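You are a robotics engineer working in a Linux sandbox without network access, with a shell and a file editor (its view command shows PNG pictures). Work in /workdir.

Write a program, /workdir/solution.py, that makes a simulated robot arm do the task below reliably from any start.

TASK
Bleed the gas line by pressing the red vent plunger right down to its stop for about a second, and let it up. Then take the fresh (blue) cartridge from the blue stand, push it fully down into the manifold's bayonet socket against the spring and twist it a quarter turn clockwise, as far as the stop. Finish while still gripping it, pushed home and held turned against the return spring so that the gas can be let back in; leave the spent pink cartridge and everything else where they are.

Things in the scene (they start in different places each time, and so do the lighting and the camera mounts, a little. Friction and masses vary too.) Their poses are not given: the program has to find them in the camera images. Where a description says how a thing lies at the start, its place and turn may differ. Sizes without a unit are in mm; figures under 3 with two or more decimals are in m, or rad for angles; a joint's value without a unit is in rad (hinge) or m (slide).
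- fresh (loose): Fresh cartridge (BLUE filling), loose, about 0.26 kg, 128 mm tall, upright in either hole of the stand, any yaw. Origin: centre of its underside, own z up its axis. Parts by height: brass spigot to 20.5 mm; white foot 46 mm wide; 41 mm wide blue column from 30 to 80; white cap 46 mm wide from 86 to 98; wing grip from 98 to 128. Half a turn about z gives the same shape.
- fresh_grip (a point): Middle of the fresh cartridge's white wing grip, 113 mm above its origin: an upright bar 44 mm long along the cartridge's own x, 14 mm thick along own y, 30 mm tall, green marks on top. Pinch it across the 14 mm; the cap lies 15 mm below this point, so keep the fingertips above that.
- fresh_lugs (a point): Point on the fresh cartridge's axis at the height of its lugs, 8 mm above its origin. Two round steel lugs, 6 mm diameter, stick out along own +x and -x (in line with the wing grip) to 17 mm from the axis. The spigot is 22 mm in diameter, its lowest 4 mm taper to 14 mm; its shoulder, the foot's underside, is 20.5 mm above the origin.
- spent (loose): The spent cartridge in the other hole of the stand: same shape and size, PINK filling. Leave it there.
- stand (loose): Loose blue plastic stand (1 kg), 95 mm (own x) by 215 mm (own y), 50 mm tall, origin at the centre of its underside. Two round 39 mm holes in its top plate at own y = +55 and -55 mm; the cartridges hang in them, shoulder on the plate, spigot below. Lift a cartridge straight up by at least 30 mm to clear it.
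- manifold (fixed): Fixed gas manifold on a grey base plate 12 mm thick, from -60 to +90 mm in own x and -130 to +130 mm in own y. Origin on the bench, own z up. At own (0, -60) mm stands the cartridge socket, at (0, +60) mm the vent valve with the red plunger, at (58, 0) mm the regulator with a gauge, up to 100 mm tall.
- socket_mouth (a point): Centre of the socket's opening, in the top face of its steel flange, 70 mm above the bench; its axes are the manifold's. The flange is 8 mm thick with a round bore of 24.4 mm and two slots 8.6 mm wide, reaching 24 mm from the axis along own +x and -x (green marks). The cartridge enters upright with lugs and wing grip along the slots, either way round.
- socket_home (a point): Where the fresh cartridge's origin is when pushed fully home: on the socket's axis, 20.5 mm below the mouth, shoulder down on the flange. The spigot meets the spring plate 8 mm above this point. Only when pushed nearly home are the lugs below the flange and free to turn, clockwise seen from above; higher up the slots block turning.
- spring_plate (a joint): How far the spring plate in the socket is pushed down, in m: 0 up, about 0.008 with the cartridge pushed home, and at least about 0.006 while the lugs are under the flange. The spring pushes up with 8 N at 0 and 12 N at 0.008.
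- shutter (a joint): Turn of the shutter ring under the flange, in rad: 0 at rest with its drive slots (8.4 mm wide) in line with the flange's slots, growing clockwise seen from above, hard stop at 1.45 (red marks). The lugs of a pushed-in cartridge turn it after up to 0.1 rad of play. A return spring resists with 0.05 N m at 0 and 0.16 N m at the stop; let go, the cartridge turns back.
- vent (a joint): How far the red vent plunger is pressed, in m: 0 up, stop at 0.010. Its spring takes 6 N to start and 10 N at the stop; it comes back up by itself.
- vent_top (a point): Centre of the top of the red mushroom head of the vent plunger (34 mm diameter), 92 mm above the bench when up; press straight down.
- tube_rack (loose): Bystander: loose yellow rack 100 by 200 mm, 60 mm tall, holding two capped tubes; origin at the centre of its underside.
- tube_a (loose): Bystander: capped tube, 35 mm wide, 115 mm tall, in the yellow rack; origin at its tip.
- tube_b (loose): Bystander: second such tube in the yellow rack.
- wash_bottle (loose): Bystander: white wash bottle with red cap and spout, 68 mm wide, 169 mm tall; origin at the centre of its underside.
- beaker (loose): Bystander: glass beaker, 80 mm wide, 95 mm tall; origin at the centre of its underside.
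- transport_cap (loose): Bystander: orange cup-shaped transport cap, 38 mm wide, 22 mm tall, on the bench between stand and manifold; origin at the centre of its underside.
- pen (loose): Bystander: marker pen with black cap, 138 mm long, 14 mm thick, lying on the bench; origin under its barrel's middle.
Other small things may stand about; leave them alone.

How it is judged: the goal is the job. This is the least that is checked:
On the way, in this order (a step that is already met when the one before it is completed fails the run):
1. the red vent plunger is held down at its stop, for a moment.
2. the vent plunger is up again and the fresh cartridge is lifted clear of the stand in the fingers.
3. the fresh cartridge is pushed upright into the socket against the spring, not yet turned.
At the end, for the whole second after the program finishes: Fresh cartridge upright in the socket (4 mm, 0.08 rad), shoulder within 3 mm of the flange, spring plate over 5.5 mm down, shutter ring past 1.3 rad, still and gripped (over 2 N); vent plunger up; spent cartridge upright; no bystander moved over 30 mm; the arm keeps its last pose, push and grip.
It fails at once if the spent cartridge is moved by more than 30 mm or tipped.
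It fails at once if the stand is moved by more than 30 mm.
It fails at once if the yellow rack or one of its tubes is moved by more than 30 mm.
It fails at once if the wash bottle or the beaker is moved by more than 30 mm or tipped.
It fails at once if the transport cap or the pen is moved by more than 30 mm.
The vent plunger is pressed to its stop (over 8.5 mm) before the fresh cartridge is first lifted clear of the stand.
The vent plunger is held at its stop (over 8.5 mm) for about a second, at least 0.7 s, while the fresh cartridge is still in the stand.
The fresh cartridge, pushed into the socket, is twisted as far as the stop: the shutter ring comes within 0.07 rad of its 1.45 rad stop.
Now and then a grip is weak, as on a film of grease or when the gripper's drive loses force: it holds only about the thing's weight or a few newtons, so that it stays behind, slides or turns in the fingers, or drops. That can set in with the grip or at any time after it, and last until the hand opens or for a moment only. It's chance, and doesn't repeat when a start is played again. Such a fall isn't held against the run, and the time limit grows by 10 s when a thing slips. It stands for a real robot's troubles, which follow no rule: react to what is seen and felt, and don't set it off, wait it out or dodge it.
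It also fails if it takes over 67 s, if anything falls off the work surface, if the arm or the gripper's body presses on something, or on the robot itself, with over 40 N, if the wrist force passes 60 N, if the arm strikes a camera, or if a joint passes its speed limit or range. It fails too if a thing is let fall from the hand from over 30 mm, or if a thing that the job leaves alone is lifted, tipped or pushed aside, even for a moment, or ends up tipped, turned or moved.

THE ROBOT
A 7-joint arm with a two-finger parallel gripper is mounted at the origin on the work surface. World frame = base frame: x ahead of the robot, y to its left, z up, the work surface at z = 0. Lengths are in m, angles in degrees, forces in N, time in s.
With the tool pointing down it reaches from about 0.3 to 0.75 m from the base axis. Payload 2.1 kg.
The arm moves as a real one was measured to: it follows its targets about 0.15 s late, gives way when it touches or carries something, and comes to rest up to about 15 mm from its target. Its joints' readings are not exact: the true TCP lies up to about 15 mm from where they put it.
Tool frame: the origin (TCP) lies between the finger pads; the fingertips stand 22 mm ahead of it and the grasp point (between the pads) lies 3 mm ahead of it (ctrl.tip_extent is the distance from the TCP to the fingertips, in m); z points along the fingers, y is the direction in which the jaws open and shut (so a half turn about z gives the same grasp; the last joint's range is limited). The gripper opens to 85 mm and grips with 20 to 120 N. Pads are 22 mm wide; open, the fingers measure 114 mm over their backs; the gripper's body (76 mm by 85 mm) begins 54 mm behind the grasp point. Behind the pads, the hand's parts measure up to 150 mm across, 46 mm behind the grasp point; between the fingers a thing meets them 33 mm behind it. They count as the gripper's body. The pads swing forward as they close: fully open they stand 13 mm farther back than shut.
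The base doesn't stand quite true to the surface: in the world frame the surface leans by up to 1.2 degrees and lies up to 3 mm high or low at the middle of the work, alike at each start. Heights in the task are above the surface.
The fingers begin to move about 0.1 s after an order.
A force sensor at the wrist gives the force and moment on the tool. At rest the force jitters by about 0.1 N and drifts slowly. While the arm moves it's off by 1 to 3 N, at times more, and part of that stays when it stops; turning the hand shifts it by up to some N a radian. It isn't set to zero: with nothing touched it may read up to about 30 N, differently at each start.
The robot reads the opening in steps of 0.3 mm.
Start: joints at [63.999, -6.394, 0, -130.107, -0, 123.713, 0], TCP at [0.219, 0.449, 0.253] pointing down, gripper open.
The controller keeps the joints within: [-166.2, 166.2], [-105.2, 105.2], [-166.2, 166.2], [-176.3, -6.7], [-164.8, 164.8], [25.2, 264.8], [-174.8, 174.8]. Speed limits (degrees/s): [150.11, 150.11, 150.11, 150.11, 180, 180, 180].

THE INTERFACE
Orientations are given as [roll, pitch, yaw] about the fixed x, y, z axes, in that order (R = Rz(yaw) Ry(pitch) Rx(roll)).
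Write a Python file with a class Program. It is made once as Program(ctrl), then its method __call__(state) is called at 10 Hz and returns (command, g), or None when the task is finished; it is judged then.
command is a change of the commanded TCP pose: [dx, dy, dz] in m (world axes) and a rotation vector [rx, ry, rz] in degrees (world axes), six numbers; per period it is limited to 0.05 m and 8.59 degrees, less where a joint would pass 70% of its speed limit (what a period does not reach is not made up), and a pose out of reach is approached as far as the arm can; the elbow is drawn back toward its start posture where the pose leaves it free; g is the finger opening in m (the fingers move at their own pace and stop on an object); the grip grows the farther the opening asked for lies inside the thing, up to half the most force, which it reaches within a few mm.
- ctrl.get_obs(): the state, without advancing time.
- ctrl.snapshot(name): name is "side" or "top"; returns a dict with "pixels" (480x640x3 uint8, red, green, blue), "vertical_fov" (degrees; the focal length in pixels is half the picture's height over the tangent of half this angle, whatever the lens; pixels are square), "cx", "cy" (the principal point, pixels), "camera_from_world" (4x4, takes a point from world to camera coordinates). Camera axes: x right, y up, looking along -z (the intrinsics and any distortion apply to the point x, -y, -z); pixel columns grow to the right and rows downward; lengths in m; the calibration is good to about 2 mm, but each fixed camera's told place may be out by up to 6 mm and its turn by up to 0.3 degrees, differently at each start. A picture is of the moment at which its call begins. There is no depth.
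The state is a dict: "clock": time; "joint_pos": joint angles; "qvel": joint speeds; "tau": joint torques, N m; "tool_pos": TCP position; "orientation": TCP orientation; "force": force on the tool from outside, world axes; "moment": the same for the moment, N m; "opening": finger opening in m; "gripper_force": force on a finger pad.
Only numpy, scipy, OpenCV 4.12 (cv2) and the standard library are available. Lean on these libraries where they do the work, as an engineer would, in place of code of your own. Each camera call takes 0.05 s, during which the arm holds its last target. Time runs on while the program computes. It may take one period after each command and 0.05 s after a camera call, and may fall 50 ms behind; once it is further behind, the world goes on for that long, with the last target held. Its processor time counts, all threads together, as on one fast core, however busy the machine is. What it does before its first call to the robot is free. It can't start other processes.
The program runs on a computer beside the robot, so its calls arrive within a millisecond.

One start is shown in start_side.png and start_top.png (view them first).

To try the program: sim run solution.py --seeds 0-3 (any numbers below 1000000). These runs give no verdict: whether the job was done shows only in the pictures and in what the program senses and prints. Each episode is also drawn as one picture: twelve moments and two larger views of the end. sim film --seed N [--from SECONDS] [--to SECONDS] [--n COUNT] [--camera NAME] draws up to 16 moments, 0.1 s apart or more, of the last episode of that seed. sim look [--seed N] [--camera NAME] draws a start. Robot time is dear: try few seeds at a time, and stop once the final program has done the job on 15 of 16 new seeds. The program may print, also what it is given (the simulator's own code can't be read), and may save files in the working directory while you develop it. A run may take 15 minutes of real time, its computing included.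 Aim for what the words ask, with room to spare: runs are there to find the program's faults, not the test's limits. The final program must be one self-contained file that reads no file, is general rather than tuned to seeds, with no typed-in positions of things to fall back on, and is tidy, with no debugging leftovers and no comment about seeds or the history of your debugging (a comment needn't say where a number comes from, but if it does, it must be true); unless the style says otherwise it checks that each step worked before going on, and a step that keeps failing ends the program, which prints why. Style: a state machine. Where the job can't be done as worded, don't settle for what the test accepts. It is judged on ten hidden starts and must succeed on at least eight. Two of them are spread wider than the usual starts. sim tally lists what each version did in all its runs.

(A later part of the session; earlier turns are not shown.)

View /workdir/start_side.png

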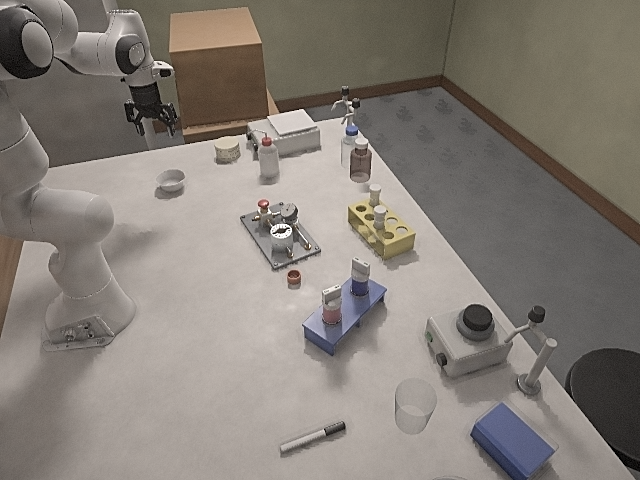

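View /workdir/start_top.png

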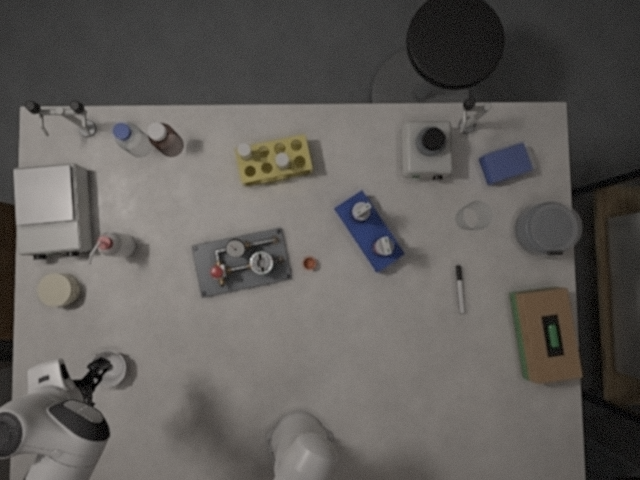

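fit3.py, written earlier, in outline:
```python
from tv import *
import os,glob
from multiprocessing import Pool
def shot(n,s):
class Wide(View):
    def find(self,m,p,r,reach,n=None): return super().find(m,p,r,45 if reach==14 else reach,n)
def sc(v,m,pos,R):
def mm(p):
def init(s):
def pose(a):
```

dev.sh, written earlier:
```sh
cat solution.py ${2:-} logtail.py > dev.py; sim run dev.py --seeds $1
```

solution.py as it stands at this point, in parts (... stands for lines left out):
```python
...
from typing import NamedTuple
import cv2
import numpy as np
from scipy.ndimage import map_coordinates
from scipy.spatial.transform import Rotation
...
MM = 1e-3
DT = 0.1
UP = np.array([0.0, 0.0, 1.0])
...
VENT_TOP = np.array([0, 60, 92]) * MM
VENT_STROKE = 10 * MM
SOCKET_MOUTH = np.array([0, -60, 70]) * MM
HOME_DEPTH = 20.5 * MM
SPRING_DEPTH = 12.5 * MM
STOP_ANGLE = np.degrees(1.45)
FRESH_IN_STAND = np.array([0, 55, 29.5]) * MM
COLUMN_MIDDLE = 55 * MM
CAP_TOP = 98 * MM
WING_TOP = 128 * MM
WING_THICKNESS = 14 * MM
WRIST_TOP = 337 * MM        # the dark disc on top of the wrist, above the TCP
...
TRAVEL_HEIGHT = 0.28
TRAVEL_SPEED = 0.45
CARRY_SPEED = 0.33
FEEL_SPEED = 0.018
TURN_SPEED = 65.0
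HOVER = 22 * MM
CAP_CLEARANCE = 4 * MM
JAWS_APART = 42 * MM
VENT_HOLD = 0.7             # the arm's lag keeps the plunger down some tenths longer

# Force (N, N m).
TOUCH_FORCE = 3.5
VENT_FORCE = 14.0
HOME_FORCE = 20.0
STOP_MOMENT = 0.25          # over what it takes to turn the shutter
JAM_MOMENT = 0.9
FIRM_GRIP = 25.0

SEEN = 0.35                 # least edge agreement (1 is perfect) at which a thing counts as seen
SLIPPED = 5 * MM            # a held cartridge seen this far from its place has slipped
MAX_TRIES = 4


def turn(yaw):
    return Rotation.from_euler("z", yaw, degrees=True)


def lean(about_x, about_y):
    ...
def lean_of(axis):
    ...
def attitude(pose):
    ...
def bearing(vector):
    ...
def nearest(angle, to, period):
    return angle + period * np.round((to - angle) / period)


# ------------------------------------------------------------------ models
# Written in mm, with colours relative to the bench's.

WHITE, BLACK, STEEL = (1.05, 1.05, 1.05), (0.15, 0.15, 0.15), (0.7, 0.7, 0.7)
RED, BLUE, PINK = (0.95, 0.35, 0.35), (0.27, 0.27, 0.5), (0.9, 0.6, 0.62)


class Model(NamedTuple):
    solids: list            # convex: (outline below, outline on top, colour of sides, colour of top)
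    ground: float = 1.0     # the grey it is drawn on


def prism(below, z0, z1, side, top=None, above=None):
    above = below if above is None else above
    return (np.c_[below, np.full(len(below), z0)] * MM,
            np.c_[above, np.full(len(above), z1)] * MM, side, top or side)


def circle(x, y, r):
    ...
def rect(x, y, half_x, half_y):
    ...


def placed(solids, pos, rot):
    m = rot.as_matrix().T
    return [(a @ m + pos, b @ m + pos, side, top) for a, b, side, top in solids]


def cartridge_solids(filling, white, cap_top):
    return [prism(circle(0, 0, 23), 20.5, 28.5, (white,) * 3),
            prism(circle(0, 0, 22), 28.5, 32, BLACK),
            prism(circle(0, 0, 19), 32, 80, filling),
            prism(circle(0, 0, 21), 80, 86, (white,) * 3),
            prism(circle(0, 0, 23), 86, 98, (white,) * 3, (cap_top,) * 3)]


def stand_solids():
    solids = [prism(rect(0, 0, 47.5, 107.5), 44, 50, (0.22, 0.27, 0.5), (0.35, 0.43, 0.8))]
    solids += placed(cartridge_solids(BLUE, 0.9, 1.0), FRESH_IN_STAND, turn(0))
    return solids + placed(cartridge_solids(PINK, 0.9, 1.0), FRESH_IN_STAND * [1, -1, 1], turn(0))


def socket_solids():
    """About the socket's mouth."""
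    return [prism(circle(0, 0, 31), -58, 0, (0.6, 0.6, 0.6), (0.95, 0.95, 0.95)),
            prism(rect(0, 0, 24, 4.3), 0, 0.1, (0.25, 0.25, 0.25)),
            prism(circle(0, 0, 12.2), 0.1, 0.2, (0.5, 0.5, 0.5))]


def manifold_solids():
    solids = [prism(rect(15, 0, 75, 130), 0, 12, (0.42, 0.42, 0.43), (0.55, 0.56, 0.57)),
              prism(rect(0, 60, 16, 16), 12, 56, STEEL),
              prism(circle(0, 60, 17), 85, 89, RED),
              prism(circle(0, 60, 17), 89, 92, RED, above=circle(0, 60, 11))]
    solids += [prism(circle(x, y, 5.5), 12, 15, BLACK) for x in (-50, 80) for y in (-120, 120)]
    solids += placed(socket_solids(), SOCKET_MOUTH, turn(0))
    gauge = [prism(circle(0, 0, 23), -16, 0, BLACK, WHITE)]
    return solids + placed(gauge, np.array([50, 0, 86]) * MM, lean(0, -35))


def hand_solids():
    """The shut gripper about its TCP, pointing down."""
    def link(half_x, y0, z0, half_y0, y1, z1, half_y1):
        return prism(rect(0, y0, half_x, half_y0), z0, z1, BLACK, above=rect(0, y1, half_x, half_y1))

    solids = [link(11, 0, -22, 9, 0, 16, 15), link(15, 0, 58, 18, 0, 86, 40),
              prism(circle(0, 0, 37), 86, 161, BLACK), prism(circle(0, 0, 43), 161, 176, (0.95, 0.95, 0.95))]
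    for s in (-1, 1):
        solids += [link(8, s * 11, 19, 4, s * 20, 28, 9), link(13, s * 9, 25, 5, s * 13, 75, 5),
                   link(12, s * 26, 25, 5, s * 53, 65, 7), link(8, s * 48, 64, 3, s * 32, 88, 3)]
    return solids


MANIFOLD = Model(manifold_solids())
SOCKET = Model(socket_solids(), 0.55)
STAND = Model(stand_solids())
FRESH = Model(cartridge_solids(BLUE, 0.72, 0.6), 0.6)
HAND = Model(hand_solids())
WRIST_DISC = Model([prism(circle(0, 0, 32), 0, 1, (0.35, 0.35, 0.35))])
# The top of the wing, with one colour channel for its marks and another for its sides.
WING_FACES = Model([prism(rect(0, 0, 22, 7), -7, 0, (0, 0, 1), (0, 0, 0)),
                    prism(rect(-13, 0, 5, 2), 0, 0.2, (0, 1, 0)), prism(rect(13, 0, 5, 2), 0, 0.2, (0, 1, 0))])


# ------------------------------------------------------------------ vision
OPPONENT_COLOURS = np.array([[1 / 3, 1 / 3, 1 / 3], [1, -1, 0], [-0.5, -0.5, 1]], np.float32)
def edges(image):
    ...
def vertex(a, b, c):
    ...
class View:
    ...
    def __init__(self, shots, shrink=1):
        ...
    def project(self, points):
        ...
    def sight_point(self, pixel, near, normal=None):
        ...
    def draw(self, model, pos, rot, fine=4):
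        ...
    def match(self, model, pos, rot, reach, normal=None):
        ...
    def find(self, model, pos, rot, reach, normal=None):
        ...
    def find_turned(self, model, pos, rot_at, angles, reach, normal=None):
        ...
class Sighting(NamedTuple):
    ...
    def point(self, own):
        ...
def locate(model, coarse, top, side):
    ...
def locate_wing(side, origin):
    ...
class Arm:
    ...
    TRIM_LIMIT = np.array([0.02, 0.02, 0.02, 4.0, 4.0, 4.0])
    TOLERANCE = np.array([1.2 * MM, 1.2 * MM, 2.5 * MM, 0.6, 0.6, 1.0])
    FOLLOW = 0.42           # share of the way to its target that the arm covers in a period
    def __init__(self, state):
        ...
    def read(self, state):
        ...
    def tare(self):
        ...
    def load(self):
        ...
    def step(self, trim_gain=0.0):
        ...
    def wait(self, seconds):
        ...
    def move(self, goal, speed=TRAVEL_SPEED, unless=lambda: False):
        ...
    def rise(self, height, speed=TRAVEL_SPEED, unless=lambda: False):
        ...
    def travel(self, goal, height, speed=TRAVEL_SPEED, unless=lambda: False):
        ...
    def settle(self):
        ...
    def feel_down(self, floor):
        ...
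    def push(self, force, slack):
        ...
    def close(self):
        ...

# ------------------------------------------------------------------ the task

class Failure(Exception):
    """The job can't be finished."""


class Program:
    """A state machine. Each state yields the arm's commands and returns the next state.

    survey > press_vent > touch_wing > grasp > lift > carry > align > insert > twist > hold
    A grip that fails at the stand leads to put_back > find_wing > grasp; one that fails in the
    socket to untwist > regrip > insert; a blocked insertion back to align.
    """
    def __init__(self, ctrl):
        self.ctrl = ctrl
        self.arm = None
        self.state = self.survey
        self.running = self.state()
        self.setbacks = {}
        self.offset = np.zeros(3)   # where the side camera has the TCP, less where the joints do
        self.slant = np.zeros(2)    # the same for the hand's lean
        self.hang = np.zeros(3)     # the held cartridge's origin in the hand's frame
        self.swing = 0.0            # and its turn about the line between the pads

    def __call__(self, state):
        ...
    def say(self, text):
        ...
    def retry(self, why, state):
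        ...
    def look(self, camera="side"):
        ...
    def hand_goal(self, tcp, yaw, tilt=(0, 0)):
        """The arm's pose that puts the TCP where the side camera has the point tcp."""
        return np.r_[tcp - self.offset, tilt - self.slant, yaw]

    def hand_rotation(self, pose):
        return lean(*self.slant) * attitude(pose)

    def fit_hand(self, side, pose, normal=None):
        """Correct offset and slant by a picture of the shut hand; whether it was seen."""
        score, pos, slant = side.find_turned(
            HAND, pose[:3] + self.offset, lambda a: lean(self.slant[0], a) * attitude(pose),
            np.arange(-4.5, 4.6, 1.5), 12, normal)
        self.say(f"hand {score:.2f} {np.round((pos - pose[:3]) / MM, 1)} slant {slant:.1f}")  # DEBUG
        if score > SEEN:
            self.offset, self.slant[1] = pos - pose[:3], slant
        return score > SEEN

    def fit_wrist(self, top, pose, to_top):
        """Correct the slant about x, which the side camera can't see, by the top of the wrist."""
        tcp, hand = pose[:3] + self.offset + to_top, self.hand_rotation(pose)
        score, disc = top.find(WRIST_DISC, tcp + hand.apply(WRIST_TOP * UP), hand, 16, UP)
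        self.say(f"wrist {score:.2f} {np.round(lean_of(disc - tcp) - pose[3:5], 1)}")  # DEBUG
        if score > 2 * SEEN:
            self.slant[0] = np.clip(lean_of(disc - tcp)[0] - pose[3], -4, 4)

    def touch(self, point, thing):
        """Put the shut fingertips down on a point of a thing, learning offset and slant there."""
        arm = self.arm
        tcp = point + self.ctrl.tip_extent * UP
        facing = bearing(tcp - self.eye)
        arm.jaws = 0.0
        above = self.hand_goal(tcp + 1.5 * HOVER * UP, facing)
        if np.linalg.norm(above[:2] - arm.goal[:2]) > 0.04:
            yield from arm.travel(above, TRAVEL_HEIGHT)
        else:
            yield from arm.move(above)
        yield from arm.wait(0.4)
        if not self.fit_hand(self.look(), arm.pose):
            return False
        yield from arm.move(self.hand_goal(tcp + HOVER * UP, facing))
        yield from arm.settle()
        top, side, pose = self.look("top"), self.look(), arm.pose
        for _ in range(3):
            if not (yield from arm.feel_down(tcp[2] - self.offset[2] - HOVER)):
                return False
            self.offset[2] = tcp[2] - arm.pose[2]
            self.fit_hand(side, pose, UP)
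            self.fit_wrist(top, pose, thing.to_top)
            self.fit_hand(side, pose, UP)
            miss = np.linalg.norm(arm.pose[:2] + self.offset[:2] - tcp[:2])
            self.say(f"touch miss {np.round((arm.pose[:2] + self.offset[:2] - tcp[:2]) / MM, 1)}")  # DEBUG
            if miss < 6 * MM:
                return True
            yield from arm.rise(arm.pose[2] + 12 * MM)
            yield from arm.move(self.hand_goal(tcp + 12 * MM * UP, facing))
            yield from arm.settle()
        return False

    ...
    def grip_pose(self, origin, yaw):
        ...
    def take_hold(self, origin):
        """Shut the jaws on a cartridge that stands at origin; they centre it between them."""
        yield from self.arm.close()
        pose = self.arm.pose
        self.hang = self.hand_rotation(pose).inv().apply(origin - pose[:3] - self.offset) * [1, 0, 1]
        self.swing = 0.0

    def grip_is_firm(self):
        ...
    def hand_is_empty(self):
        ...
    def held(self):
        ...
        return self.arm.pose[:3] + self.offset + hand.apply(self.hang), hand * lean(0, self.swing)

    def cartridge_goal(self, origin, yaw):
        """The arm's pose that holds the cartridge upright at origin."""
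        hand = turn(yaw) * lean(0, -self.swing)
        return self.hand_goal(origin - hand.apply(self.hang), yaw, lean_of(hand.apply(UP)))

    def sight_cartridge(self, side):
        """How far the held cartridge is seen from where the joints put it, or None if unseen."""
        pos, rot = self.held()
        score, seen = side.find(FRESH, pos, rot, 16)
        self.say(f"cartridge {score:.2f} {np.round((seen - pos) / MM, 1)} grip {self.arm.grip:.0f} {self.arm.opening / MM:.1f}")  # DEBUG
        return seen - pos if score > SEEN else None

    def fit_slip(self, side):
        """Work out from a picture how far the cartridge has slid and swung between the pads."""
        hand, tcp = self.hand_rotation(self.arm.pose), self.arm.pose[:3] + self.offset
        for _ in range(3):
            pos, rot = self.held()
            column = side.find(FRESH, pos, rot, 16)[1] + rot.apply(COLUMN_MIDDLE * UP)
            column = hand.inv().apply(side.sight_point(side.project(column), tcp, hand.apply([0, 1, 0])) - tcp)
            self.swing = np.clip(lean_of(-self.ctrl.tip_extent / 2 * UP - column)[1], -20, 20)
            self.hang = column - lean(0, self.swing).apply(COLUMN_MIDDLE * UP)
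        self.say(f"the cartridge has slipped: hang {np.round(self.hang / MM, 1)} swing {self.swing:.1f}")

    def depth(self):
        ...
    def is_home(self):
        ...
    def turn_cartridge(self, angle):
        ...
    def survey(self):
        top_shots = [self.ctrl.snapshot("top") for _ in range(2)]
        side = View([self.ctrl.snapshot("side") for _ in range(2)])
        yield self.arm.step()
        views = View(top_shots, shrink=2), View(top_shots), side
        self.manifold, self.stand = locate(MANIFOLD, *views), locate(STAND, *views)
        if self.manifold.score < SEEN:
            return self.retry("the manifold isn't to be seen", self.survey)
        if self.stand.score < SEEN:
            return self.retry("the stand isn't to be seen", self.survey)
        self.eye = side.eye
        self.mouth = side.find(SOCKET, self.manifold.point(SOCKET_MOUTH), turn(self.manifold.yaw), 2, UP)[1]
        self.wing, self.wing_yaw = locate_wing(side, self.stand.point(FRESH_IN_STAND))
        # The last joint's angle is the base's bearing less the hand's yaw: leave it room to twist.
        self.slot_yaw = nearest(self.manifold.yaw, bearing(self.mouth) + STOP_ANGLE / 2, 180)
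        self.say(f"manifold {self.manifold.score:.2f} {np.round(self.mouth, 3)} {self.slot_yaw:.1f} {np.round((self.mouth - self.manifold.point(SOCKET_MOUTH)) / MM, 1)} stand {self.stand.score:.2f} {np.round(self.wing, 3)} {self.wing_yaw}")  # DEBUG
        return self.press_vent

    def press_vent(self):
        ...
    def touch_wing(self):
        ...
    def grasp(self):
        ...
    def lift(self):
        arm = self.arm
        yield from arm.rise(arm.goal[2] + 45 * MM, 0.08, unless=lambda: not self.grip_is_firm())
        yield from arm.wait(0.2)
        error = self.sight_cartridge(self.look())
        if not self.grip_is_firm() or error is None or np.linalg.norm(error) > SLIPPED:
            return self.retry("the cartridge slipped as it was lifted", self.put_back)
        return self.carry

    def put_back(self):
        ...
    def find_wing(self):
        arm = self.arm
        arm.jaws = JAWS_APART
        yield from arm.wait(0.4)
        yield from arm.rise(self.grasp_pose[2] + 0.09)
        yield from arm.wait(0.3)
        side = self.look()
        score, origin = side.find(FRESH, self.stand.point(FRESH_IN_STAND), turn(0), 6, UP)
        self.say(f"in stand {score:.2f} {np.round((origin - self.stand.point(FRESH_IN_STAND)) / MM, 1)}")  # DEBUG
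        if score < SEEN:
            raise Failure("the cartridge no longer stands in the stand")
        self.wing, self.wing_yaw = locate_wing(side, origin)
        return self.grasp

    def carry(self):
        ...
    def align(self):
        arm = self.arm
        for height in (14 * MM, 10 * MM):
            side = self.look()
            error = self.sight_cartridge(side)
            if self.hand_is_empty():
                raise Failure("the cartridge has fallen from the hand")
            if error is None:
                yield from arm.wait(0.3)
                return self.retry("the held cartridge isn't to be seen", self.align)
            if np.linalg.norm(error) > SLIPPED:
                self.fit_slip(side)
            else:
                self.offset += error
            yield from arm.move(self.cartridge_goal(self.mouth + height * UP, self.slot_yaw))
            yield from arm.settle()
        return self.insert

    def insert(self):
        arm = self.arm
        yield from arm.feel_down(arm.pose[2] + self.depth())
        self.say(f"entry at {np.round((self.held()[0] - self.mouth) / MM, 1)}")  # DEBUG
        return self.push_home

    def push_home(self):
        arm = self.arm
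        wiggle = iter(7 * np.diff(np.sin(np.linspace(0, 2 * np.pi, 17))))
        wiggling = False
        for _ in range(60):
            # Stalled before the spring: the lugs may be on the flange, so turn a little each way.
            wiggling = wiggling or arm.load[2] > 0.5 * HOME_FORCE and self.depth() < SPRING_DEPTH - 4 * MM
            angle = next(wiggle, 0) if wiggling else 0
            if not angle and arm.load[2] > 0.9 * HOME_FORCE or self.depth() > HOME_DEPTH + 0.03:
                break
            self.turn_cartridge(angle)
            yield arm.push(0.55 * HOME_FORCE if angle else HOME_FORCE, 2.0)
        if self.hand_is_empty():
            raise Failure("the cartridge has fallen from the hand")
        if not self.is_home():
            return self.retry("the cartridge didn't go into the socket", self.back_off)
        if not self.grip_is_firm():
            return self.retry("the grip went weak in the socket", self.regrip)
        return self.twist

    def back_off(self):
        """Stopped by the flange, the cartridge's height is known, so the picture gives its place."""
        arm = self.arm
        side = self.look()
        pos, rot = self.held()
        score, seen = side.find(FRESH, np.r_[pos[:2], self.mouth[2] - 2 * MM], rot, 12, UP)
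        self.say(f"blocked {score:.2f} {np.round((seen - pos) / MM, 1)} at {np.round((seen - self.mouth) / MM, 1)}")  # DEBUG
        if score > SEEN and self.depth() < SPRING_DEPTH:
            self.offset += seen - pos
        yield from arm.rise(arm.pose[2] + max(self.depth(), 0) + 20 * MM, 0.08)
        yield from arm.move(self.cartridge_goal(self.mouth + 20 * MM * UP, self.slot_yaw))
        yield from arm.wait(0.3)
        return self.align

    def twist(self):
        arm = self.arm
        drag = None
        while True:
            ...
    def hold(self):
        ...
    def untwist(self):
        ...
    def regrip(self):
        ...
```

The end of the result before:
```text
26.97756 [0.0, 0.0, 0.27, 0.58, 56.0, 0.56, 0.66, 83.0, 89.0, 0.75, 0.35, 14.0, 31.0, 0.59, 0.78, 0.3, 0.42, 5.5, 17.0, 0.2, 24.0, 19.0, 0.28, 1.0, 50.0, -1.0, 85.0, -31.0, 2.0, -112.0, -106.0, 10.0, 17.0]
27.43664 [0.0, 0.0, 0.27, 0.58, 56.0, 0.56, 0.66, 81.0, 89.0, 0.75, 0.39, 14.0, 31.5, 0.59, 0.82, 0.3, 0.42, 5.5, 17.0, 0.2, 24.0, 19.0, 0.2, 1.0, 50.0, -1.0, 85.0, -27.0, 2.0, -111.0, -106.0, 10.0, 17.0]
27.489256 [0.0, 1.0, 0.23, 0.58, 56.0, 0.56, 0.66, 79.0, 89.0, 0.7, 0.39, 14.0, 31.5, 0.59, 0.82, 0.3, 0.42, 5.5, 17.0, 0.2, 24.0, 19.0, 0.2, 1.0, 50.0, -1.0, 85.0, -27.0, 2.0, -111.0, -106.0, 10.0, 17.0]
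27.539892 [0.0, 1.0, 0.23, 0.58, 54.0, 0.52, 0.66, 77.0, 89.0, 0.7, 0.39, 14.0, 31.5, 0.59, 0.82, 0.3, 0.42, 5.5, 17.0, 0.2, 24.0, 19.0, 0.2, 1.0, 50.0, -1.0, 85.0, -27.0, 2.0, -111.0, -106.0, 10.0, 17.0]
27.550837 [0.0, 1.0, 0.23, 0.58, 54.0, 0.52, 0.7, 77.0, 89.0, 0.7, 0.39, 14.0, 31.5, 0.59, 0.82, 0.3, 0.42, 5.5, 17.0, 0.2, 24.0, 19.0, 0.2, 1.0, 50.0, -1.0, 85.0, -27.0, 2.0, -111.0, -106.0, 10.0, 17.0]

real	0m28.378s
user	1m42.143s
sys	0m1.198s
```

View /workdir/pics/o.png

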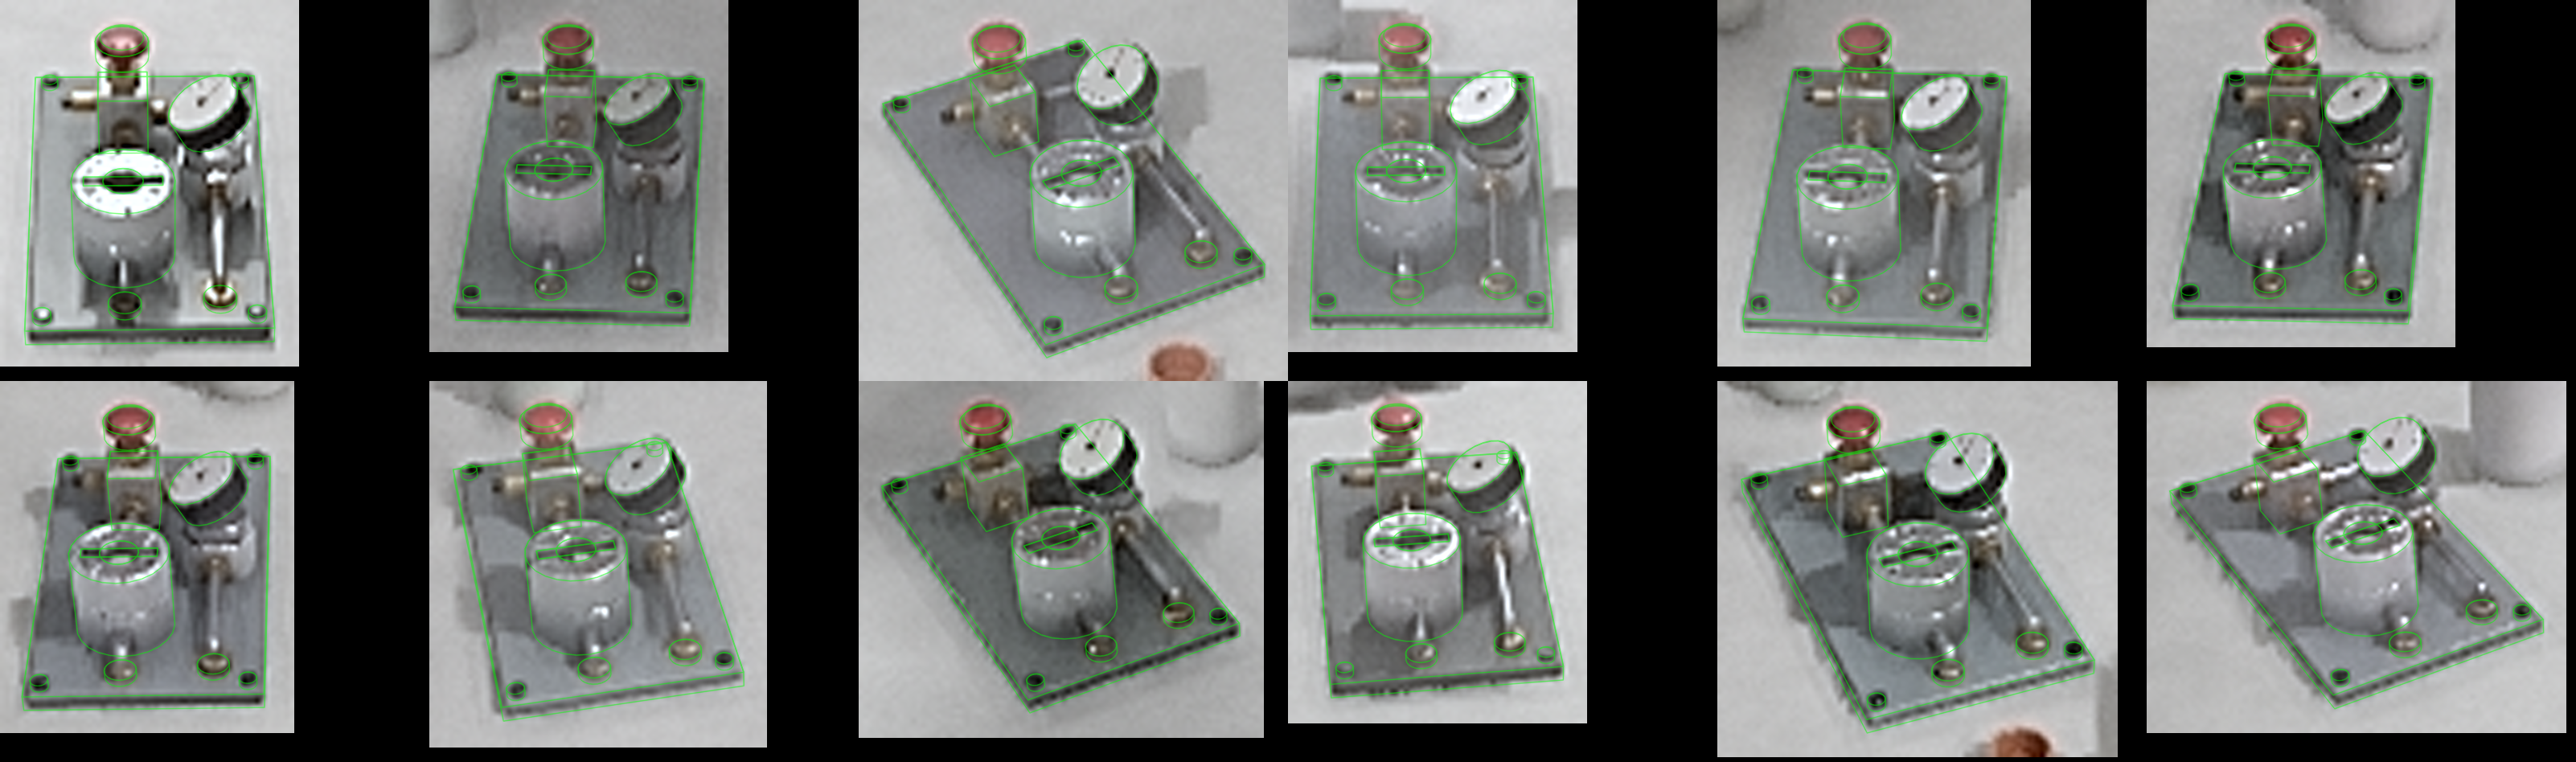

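```bash
cd /workdir; cat > em.py <<'E'
from fit3 import *
p,_=pickle.load(open('data/man.pkl','rb')); p[7]=82
q=p.copy(); q[14]=.62
def H(st): return Rotation.from_euler('xyz',st['orientation'],degrees=True)*lean(180,0)
for f in ['2569102','692061','192994','2304707','5795457']:
    log,shots,V=pickle.load(open(f'data/run_{f}.pkl','rb'))
    S=[s for s in shots if s['state']=='survey']; side=View([s for s in S if s['cam']=='side']); T=[s for s in S if s['cam']=='top']
    out=[]
    seat=[s for s in shots if s['state'] in('insert','push_home','twist','hold')] if f!='5795457' else []
    for P in (p,q):
        M=mm(P); m=locate(M,View(T,2),View(T),side); mouth=m.point(SOCKET_MOUTH)
        _,pos,t=side.find_turned(M,m.pos,lambda a:lean(a,0)*turn(m.yaw),np.arange(-3,3.1,1),3)
        m2=side.sight_point(side.project(pos+(lean(t,0)*turn(m.yaw)).apply(SOCKET_MOUTH)),mouth,UP)
        tr=[(View([s]).find(FRESH,mouth-HOME_DEPTH*UP,turn(0),8,UP)[1]-mouth)[:2]*1e3 for s in seat]
        print(f,'%.2f'%m.score,'yaw %.1f'%m.yaw,'lean %.1f'%t,'leanfit',(m2-mouth)[:2]*1e3,'old',(side.sight_point(side.project(V['mouth']),mouth,UP)-mouth)[:2]*1e3,'seated',*tr)
    if f=='2569102': continue
    for s in shots:
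        if s['state'] in ('align','lift'):
            v=View([s]); R=lean(*s['slant'])*H(s['st']); tcp=s['st']['tool_pos']+s['offset']
            sh,ph=v.find(HAND,tcp,R,8); c=tcp+R.apply(s['hang']); s2,pc=v.find(FRESH,c,R,8)
            print('    ',s['state'],'hand %.2f'%sh,(ph-tcp)*1e3,'cart',(pc-c)*1e3)
E
python3 em.py
```

```text
2569102 0.73 yaw 339.9 lean -0.1 leanfit [0.  0.1] old [ 0.4 -0.1] seated [2.  2.2] [-1.5  3.4]
2569102 0.72 yaw 340.2 lean -0.0 leanfit [0. 0.] old [-0.   0.3] seated [1.4 2.6] [-1.9  3.8]
692061 0.79 yaw 18.0 lean -0.0 leanfit [-0.   0.1] old [0.2 0.3] seated [2.2 1.4] [2.4 0.3]
692061 0.81 yaw 18.0 lean 0.0 leanfit [-0.   0.1] old [0.2 0.3] seated [2.2 1.4] [2.4 0.3]
     lift hand 0.62 [ 1.1 -0.6 -0.6] cart [0.4 0.1 0.3]
     align hand 0.65 [ 2.5 -1.6 -0.1] cart [ 5.  -0.1  1.7]
     align hand 0.67 [ 2.1 -1.6 -0.3] cart [-2.7 -0.4 -1.1]
192994 0.83 yaw 343.5 lean -0.1 leanfit [-0.   0.1] old [ 1.9 -0.1] seated [2.1 3.2] [1.5 3.4]
192994 0.82 yaw 343.6 lean -0.1 leanfit [-0.   0.1] old [ 2.  -0.1] seated [2.2 3.2] [1.7 3.3]
     lift hand 0.73 [-1.4 -0.5 -1.2] cart [-0.5  0.4  0.1]
     align hand 0.56 [ 0.2 -1.1 -1.6] cart [3. 0. 1.]
     align hand 0.55 [-2.5 -0.2 -1.3] cart [-0.2  0.2  0.2]
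2304707 0.76 yaw 3.5 lean -0.3 leanfit [0.  0.2] old [1.7 1.4] seated [0.5 2. ] [0.1 1.6]
2304707 0.75 yaw 3.4 lean -0.3 leanfit [0.1 0.3] old [2.1 1.5] seated [1.  2.2] [0.6 1.8]
     lift hand 0.67 [-0.5 -0.5 -0.9] cart [-0.2  0.4  0.4]
     align hand 0.51 [ 1.3 -0.4 -0. ] cart [2.7 2.1 2.1]
     align hand 0.46 [-0.9 -2.6 -2.4] cart [1.6 0.1 0.4]
5795457 0.67 yaw 343.0 lean -0.2 leanfit [0.1 0.2] old [-0.7 -4.4] seated
5795457 0.71 yaw 342.9 lean -0.2 leanfit [0.1 0.3] old [-0.8 -4.7] seated
     lift hand 0.57 [-1.5 -0.4 -0.7] cart [-0.5  0.  -0.1]
     align hand 0.47 [ 1.8 -1.  -1.2] cart [ 1.4 -0.6 -0.6]
     align hand 0.47 [ 0.5 -0.5 -0.7] cart [-1.  -0.2 -0.5]
     align hand 0.50 [ 1.4 -1.3 -1.7] cart [ 0.8 -0.5 -0.4]
     align hand 0.51 [-0.1 -0.7 -1.1] cart [-2.   0.3  0. ]
     align hand 0.49 [ 0.4 -1.2 -1.9] cart [ 0.1 -0.4 -0.5]
     align hand 0.50 [ 0.1 -0.1 -0.1] cart [-2.   0.2 -0.1]
     align hand 0.48 [ 0.4 -0.9 -1.4] cart [-0.3 -0.2 -0.3]
     align hand 0.47 [ 0.2 -0.1 -0.1] cart [-1.2 -0.  -0.3]
```

```bash
cd /workdir; python3 - <<'E'
s=open('solution.py').read()
def rep(a,b):
    global s
    assert s.count(a)==1,(s.count(a),a); s=s.replace(a,b)
def between(a,b,new):
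    global s
    i=s.index(a); j=s.index(b,i); s=s[:i]+new+s[j:]
between('def socket_solids','def hand_solids','''def manifold_solids():
    """The steel flange may look bright or dark, so it is drawn no different from its housing."""
    solids = [prism(rect(15, 0, 75, 130), 1, 12, grey(0.23), grey(0.58)),
              prism(circle(0, -60, 31.5), 12, 70, grey(0.6)),
              prism(rect(0, -60, 24, 4.3), 70, 70.1, grey(0.3)),
              prism(circle(0, -60, 12.2), 70.1, 70.2, grey(0.42)),
              prism(rect(0, 60, 16, 16), 12, 54, grey(0.52), grey(0.7)),
              prism(circle(0, 60, 17), 82, 89, RED),
              prism(circle(0, 60, 17), 89, 92, RED, above=circle(0, 60, 14))]
    solids += [prism(circle(x, y, 5.5), 12, 17, grey(0.2)) for x in (-50, 80) for y in (-120, 120)]
    solids += [prism(circle(x, y, 10), 12, 17, BRASS) for x, y in ((0, -111), (58, -106))]
    gauge = [prism(circle(0, 0, 24), -19, 0, grey(0.2), grey(1.0))]
    return solids + placed(gauge, np.array([50, -1, 85]) * MM, lean(2, -27))


''')
between('WHITE, BLACK','class Model','''BLACK, BRASS, RED = (0.15, 0.15, 0.15), (0.6, 0.48, 0.33), (0.72, 0.38, 0.38)
BLUE, PINK = (0.27, 0.27, 0.5), (0.9, 0.6, 0.62)


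''')
rep('def prism(','def grey(level):\n    return level, level, level\n\n\ndef prism(')
between('def cartridge_solids','def stand_solids','''def cartridge_solids(filling, white, cap_top):
    return [prism(circle(0, 0, 23), 21, 30, grey(white)),
            prism(circle(0, 0, 22), 30, 33.5, BLACK),
            prism(circle(0, 0, 19), 33.5, 81.5, filling),
            prism(circle(0, 0, 21), 81.5, 86, grey(white)),
            prism(circle(0, 0, 23), 86, 98, grey(white), grey(cap_top))]


''')
rep('(0.95, 0.95, 0.95))]','grey(0.95))]'); rep('(0.35, 0.35, 0.35)','grey(0.35)')
rep('SOCKET = Model(socket_solids(), 0.55)\n','')
rep('side.find(SOCKET, self.manifold.point(SOCKET_MOUTH), turn(self.manifold.yaw), 2, UP)[1]','self.manifold.point(SOCKET_MOUTH)')
rep(' {np.round((self.mouth - self.manifold.point(SOCKET_MOUTH)) / MM, 1)}','')
between('    def fit_hand','    def touch(','''    def fit_hand(self, side, pose, normal=None):
        """Correct the offset by a picture of the shut hand; whether it was seen."""
        score, pos = side.find(HAND, pose[:3] + self.offset, self.hand_rotation(pose), 12, normal)
        self.say(f"hand {score:.2f} {np.round((pos - pose[:3]) / MM, 1)}")  # DEBUG
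        if score > SEEN:
            self.offset = pos - pose[:3]
        return score > SEEN

    def fit_wrist(self, top, pose, to_top):
        """Correct the slant by where the top camera sees the top of the wrist."""
        tcp, hand = pose[:3] + self.offset + to_top, self.hand_rotation(pose)
        score, disc = top.find(WRIST_DISC, tcp + hand.apply(WRIST_TOP * UP), hand, 16, UP)
        self.say(f"wrist {score:.2f} {np.round(lean_of(disc - tcp) - pose[3:5], 1)}")  # DEBUG
        if score > 1.5 * SEEN:
            self.slant = np.clip(lean_of(disc - tcp) - pose[3:5], -4, 4)

''')
rep('''            self.fit_hand(side, pose, UP)
            self.fit_wrist(top, pose, thing.to_top)
            self.fit_hand(side, pose, UP)
''','''            for _ in range(3):
                self.fit_wrist(top, pose, thing.to_top)
                self.fit_hand(side, pose, UP)
''')
rep('''            self.offset[2] = tcp[2] - arm.pose[2]
''','''            self.offset += sight * (tcp[2] - arm.pose[2] - self.offset[2]) / sight[2]
''')
rep("        facing = bearing(tcp - self.eye)\n","        sight = tcp - self.eye\n        facing = bearing(sight)\n")
rep('''        self.say(f"hand {score:.2f} {np.round((pos - pose[:3]) / MM, 1)}")  # DEBUG
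''','''        self.dbg = f"hand {score:.2f}"  # DEBUG
''')
rep('''        self.say(f"wrist {score:.2f} {np.round(lean_of(disc - tcp) - pose[3:5], 1)}")  # DEBUG
''','''        self.dbg2 = f"wrist {score:.2f}"  # DEBUG
''')
rep('''/ MM, 1)}")  # DEBUG
            if miss''','''/ MM, 1)} {self.dbg} {np.round(self.offset / MM, 1)} {self.dbg2} {self.slant.round(1)}")  # DEBUG
            if miss''')
between('    def sight_cartridge','    def fit_slip','''    def sight_cartridge(self, side):
        """How far across the line of sight the held cartridge is seen from where the joints put it."""
        pos, rot = self.held()
        score, seen = side.find(FRESH, pos, rot, 16)
        self.say(f"cartridge {score:.2f} {np.round((seen - pos) / MM, 1)} grip {self.arm.grip:.0f} {self.arm.opening / MM:.1f}")  # DEBUG
        return seen - pos if score > SEEN else None

''')
rep('''            else:
                self.offset += error
''','''            else:
                # Height, learnt by touch, is the surer measure: most of the error is in the level.
                sight = self.mouth - self.eye
                self.offset += error - 0.7 * sight * error[2] / sight[2]
''')
rep('''            if np.linalg.norm(error) > SLIPPED:
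                self.fit_slip(side)''','''            if has_slipped(error):
                self.fit_slip(side)''')
rep("error is None or np.linalg.norm(error) > SLIPPED","error is None or has_slipped(error)")
rep('''SLIPPED = 5 * MM            # a held cartridge seen this far from its place has slipped
''','')
rep('''class Program:''','''def has_slipped(error):
    """Whether a held cartridge is seen farther from its place than the arm's errors explain."""
    return np.linalg.norm(error) > 8 * MM or error[2] < -3.5 * MM


class Program:''')
rep('''        self.swing = 0.0            # and its turn about the line between the pads
''','''        self.swing = 0.0            # and its turn about the line between the pads
        self.slipped = False
''')
rep('''        self.swing = 0.0

''','''        self.swing, self.slipped = 0.0, False

''')
rep('''        self.say(f"the cartridge has slipped: hang''','''        self.slipped = True
        self.say(f"the cartridge has slipped: hang''')
between('    def push_home','    def back_off','''    def push_home(self):
        arm = self.arm
        for _ in range(50):
            if arm.load[2] > 0.5 * HOME_FORCE and self.depth() < SPRING_DEPTH - 4 * MM:
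                return self.retry("the cartridge is caught on the flange", self.search)
            if arm.load[2] > 0.9 * HOME_FORCE or self.hand_is_empty():
                break
            yield arm.push(HOME_FORCE, 2.0)
        if self.hand_is_empty():
            raise Failure("the cartridge has fallen from the hand")
        if not self.is_home():
            return self.retry("the cartridge didn't go home", self.back_off)
        if self.slipped or not self.grip_is_firm():
            return self.retry("the grip isn't fit for the twist", self.regrip)
        return self.twist

    def search(self):
        """Slide to and fro along the line of sight, turning a little, until spigot and lugs drop in."""
        arm = self.arm
        caught_at = self.depth()
        along = turn(bearing(self.mouth - self.eye)).apply([1, 0, 0])
        phase = np.linspace(0, 2 * np.pi, 46)
        for slide, angle in zip(np.diff(11 * MM * np.sin(phase)), np.diff(7 * np.sin(3 * phase))):
            if self.depth() > max(caught_at + 4 * MM, SPRING_DEPTH - 4 * MM):
                self.mouth = np.r_[self.held()[0][:2], self.mouth[2]]
                self.slot_yaw = arm.goal[5] = arm.pose[5]
                return self.push_home
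            arm.goal[:3] += slide * along
            self.turn_cartridge(angle)
            yield arm.push(SEARCH_FORCE, 4.0)
        return self.back_off

''')
rep("HOME_FORCE = 20.0\n","SEARCH_FORCE = 7.0\nHOME_FORCE = 20.0\n")
open('solution.py','w').write(s)
E
cat > inj1.py <<'E'

_P0=Program
class Program(_P0):
    def survey(self):
        r=yield from super().survey()
        if self.mouth[1]>0: self.mouth=self.mouth+[0,0.008,0]; self.say('INJECT y+8')
        else: self.slot_yaw+=8; self.say('INJECT yaw+8')
        return r
E
sh dev.sh 4-5 inj1.py
```

```text
seed 4: ran (43.05 s, 0.8 s of it while the program computed)
  peaks (forces smoothed over 0.04 s; joint_speed as a share of its limit): {'wrist_N': 21.47, 'joint_speed': 0.54}
  printed:
      0.3 s  manifold 0.71 [0.523 0.245 0.071] -17.1 stand 0.66 [ 0.535 -0.379  0.158] 104
      0.3 s  INJECT y+8
      0.3 s  press_vent
      7.0 s  touch miss [ 2.5 14.4] hand 0.75 [-9.9 14.6 -6.5] wrist 0.93 [2.7 0.9]
      9.9 s  touch miss [-1.9 -0.4] hand 0.75 [-9.8 15.1 -6.7] wrist 0.92 [2.8 0.9]
     11.8 s  vent pressed 10.2 mm with 14 N
     12.8 s  touch_wing
     20.5 s  touch miss [ 1.7 -1.9] hand 0.71 [ 2.5  8.7 -7.4] wrist 0.91 [ 1.1 -0.6]
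     20.9 s  grasp
     25.7 s  lift
     26.8 s  cartridge 0.54 [-0.6 -0.2 -0.2] grip 59 12.9
     26.8 s  carry
     31.6 s  align
     31.6 s  cartridge 0.87 [-0.6 -1.3 -2. ] grip 59 12.9
     33.3 s  cartridge 0.88 [ 0.1 -0.2 -0.3] grip 59 12.9
     34.2 s  insert
     35.1 s  entry at [ 0.5  0.3 -1.1]
     35.1 s  push_home
     37.4 s  home? 0.73 [ 0.9 -0.2 -0.1] depth 21.5 load [-2.41 -2.   18.19 -0.68  1.02 -0.  ]
     37.4 s  twist
     40.9 s  hold
     41.7 s  home? 0.71 [ 0.6 -0.1  0. ] depth 21.3 load [-1.13 -2.9  20.29 -1.05  1.07  0.7 ]
     41.7 s  done: turned 91 degrees, held with 20 N and 0.70 N m
    data/run_5795457.pkl
seed 5: ran (42.08 s, 0.72 s of it while the program computed)
  peaks (forces smoothed over 0.04 s; joint_speed as a share of its limit): {'wrist_N': 18.21, 'joint_speed': 0.36}
  printed:
      0.3 s  manifold 0.84 [ 0.432 -0.185  0.071] -8.9 stand 0.69 [0.642 0.262 0.161] 116
      0.3 s  INJECT yaw+8
      0.3 s  press_vent
      7.2 s  touch miss [2.1 9.7] hand 0.75 [-1.  12.8 -5. ] wrist 0.91 [1.4 0. ]
     10.2 s  touch miss [-1.6 -0.4] hand 0.75 [-1.  12.5 -4.7] wrist 0.91 [1.4 0. ]
     11.9 s  vent pressed 9.7 mm with 16 N
     12.9 s  touch_wing
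     19.7 s  touch miss [-0.2  1.1] hand 0.82 [-5.7 15.7 -3.2] wrist 0.90 [2.3 0.7]
     20.1 s  grasp
     25.1 s  lift
     26.2 s  cartridge 0.86 [-0.4 -0.5 -0.9] grip 59 12.9
     26.2 s  carry
     30.9 s  align
     30.9 s  cartridge 0.79 [ 3.3 -2.9 -1.8] grip 65 12.5
     32.2 s  cartridge 0.80 [ 0.4 -0.   0.1] grip 65 12.5
     32.9 s  insert
     33.8 s  entry at [ 0.2 -0.2 -0.5]
     33.8 s  push_home
     35.7 s  home? 0.76 [0.5 0.5 0.4] depth 16.9 load [-2.36  1.21 18.23  0.49  1.08 -0.22]
     35.7 s  twist
     39.9 s  hold
     40.7 s  home? 0.72 [0.6 0.3 0.3] depth 17.0 load [-1.5   0.92 20.07  0.79  0.7   0.35]
     40.7 s  done: turned 99 degrees, held with 20 N and 0.35 N m
    data/run_1064326.pkl
seed 4 drawn, picture: /workdir/pics/film_11_4.png
seed 5 drawn, picture: /workdir/pics/film_11_5.png
2 run
```

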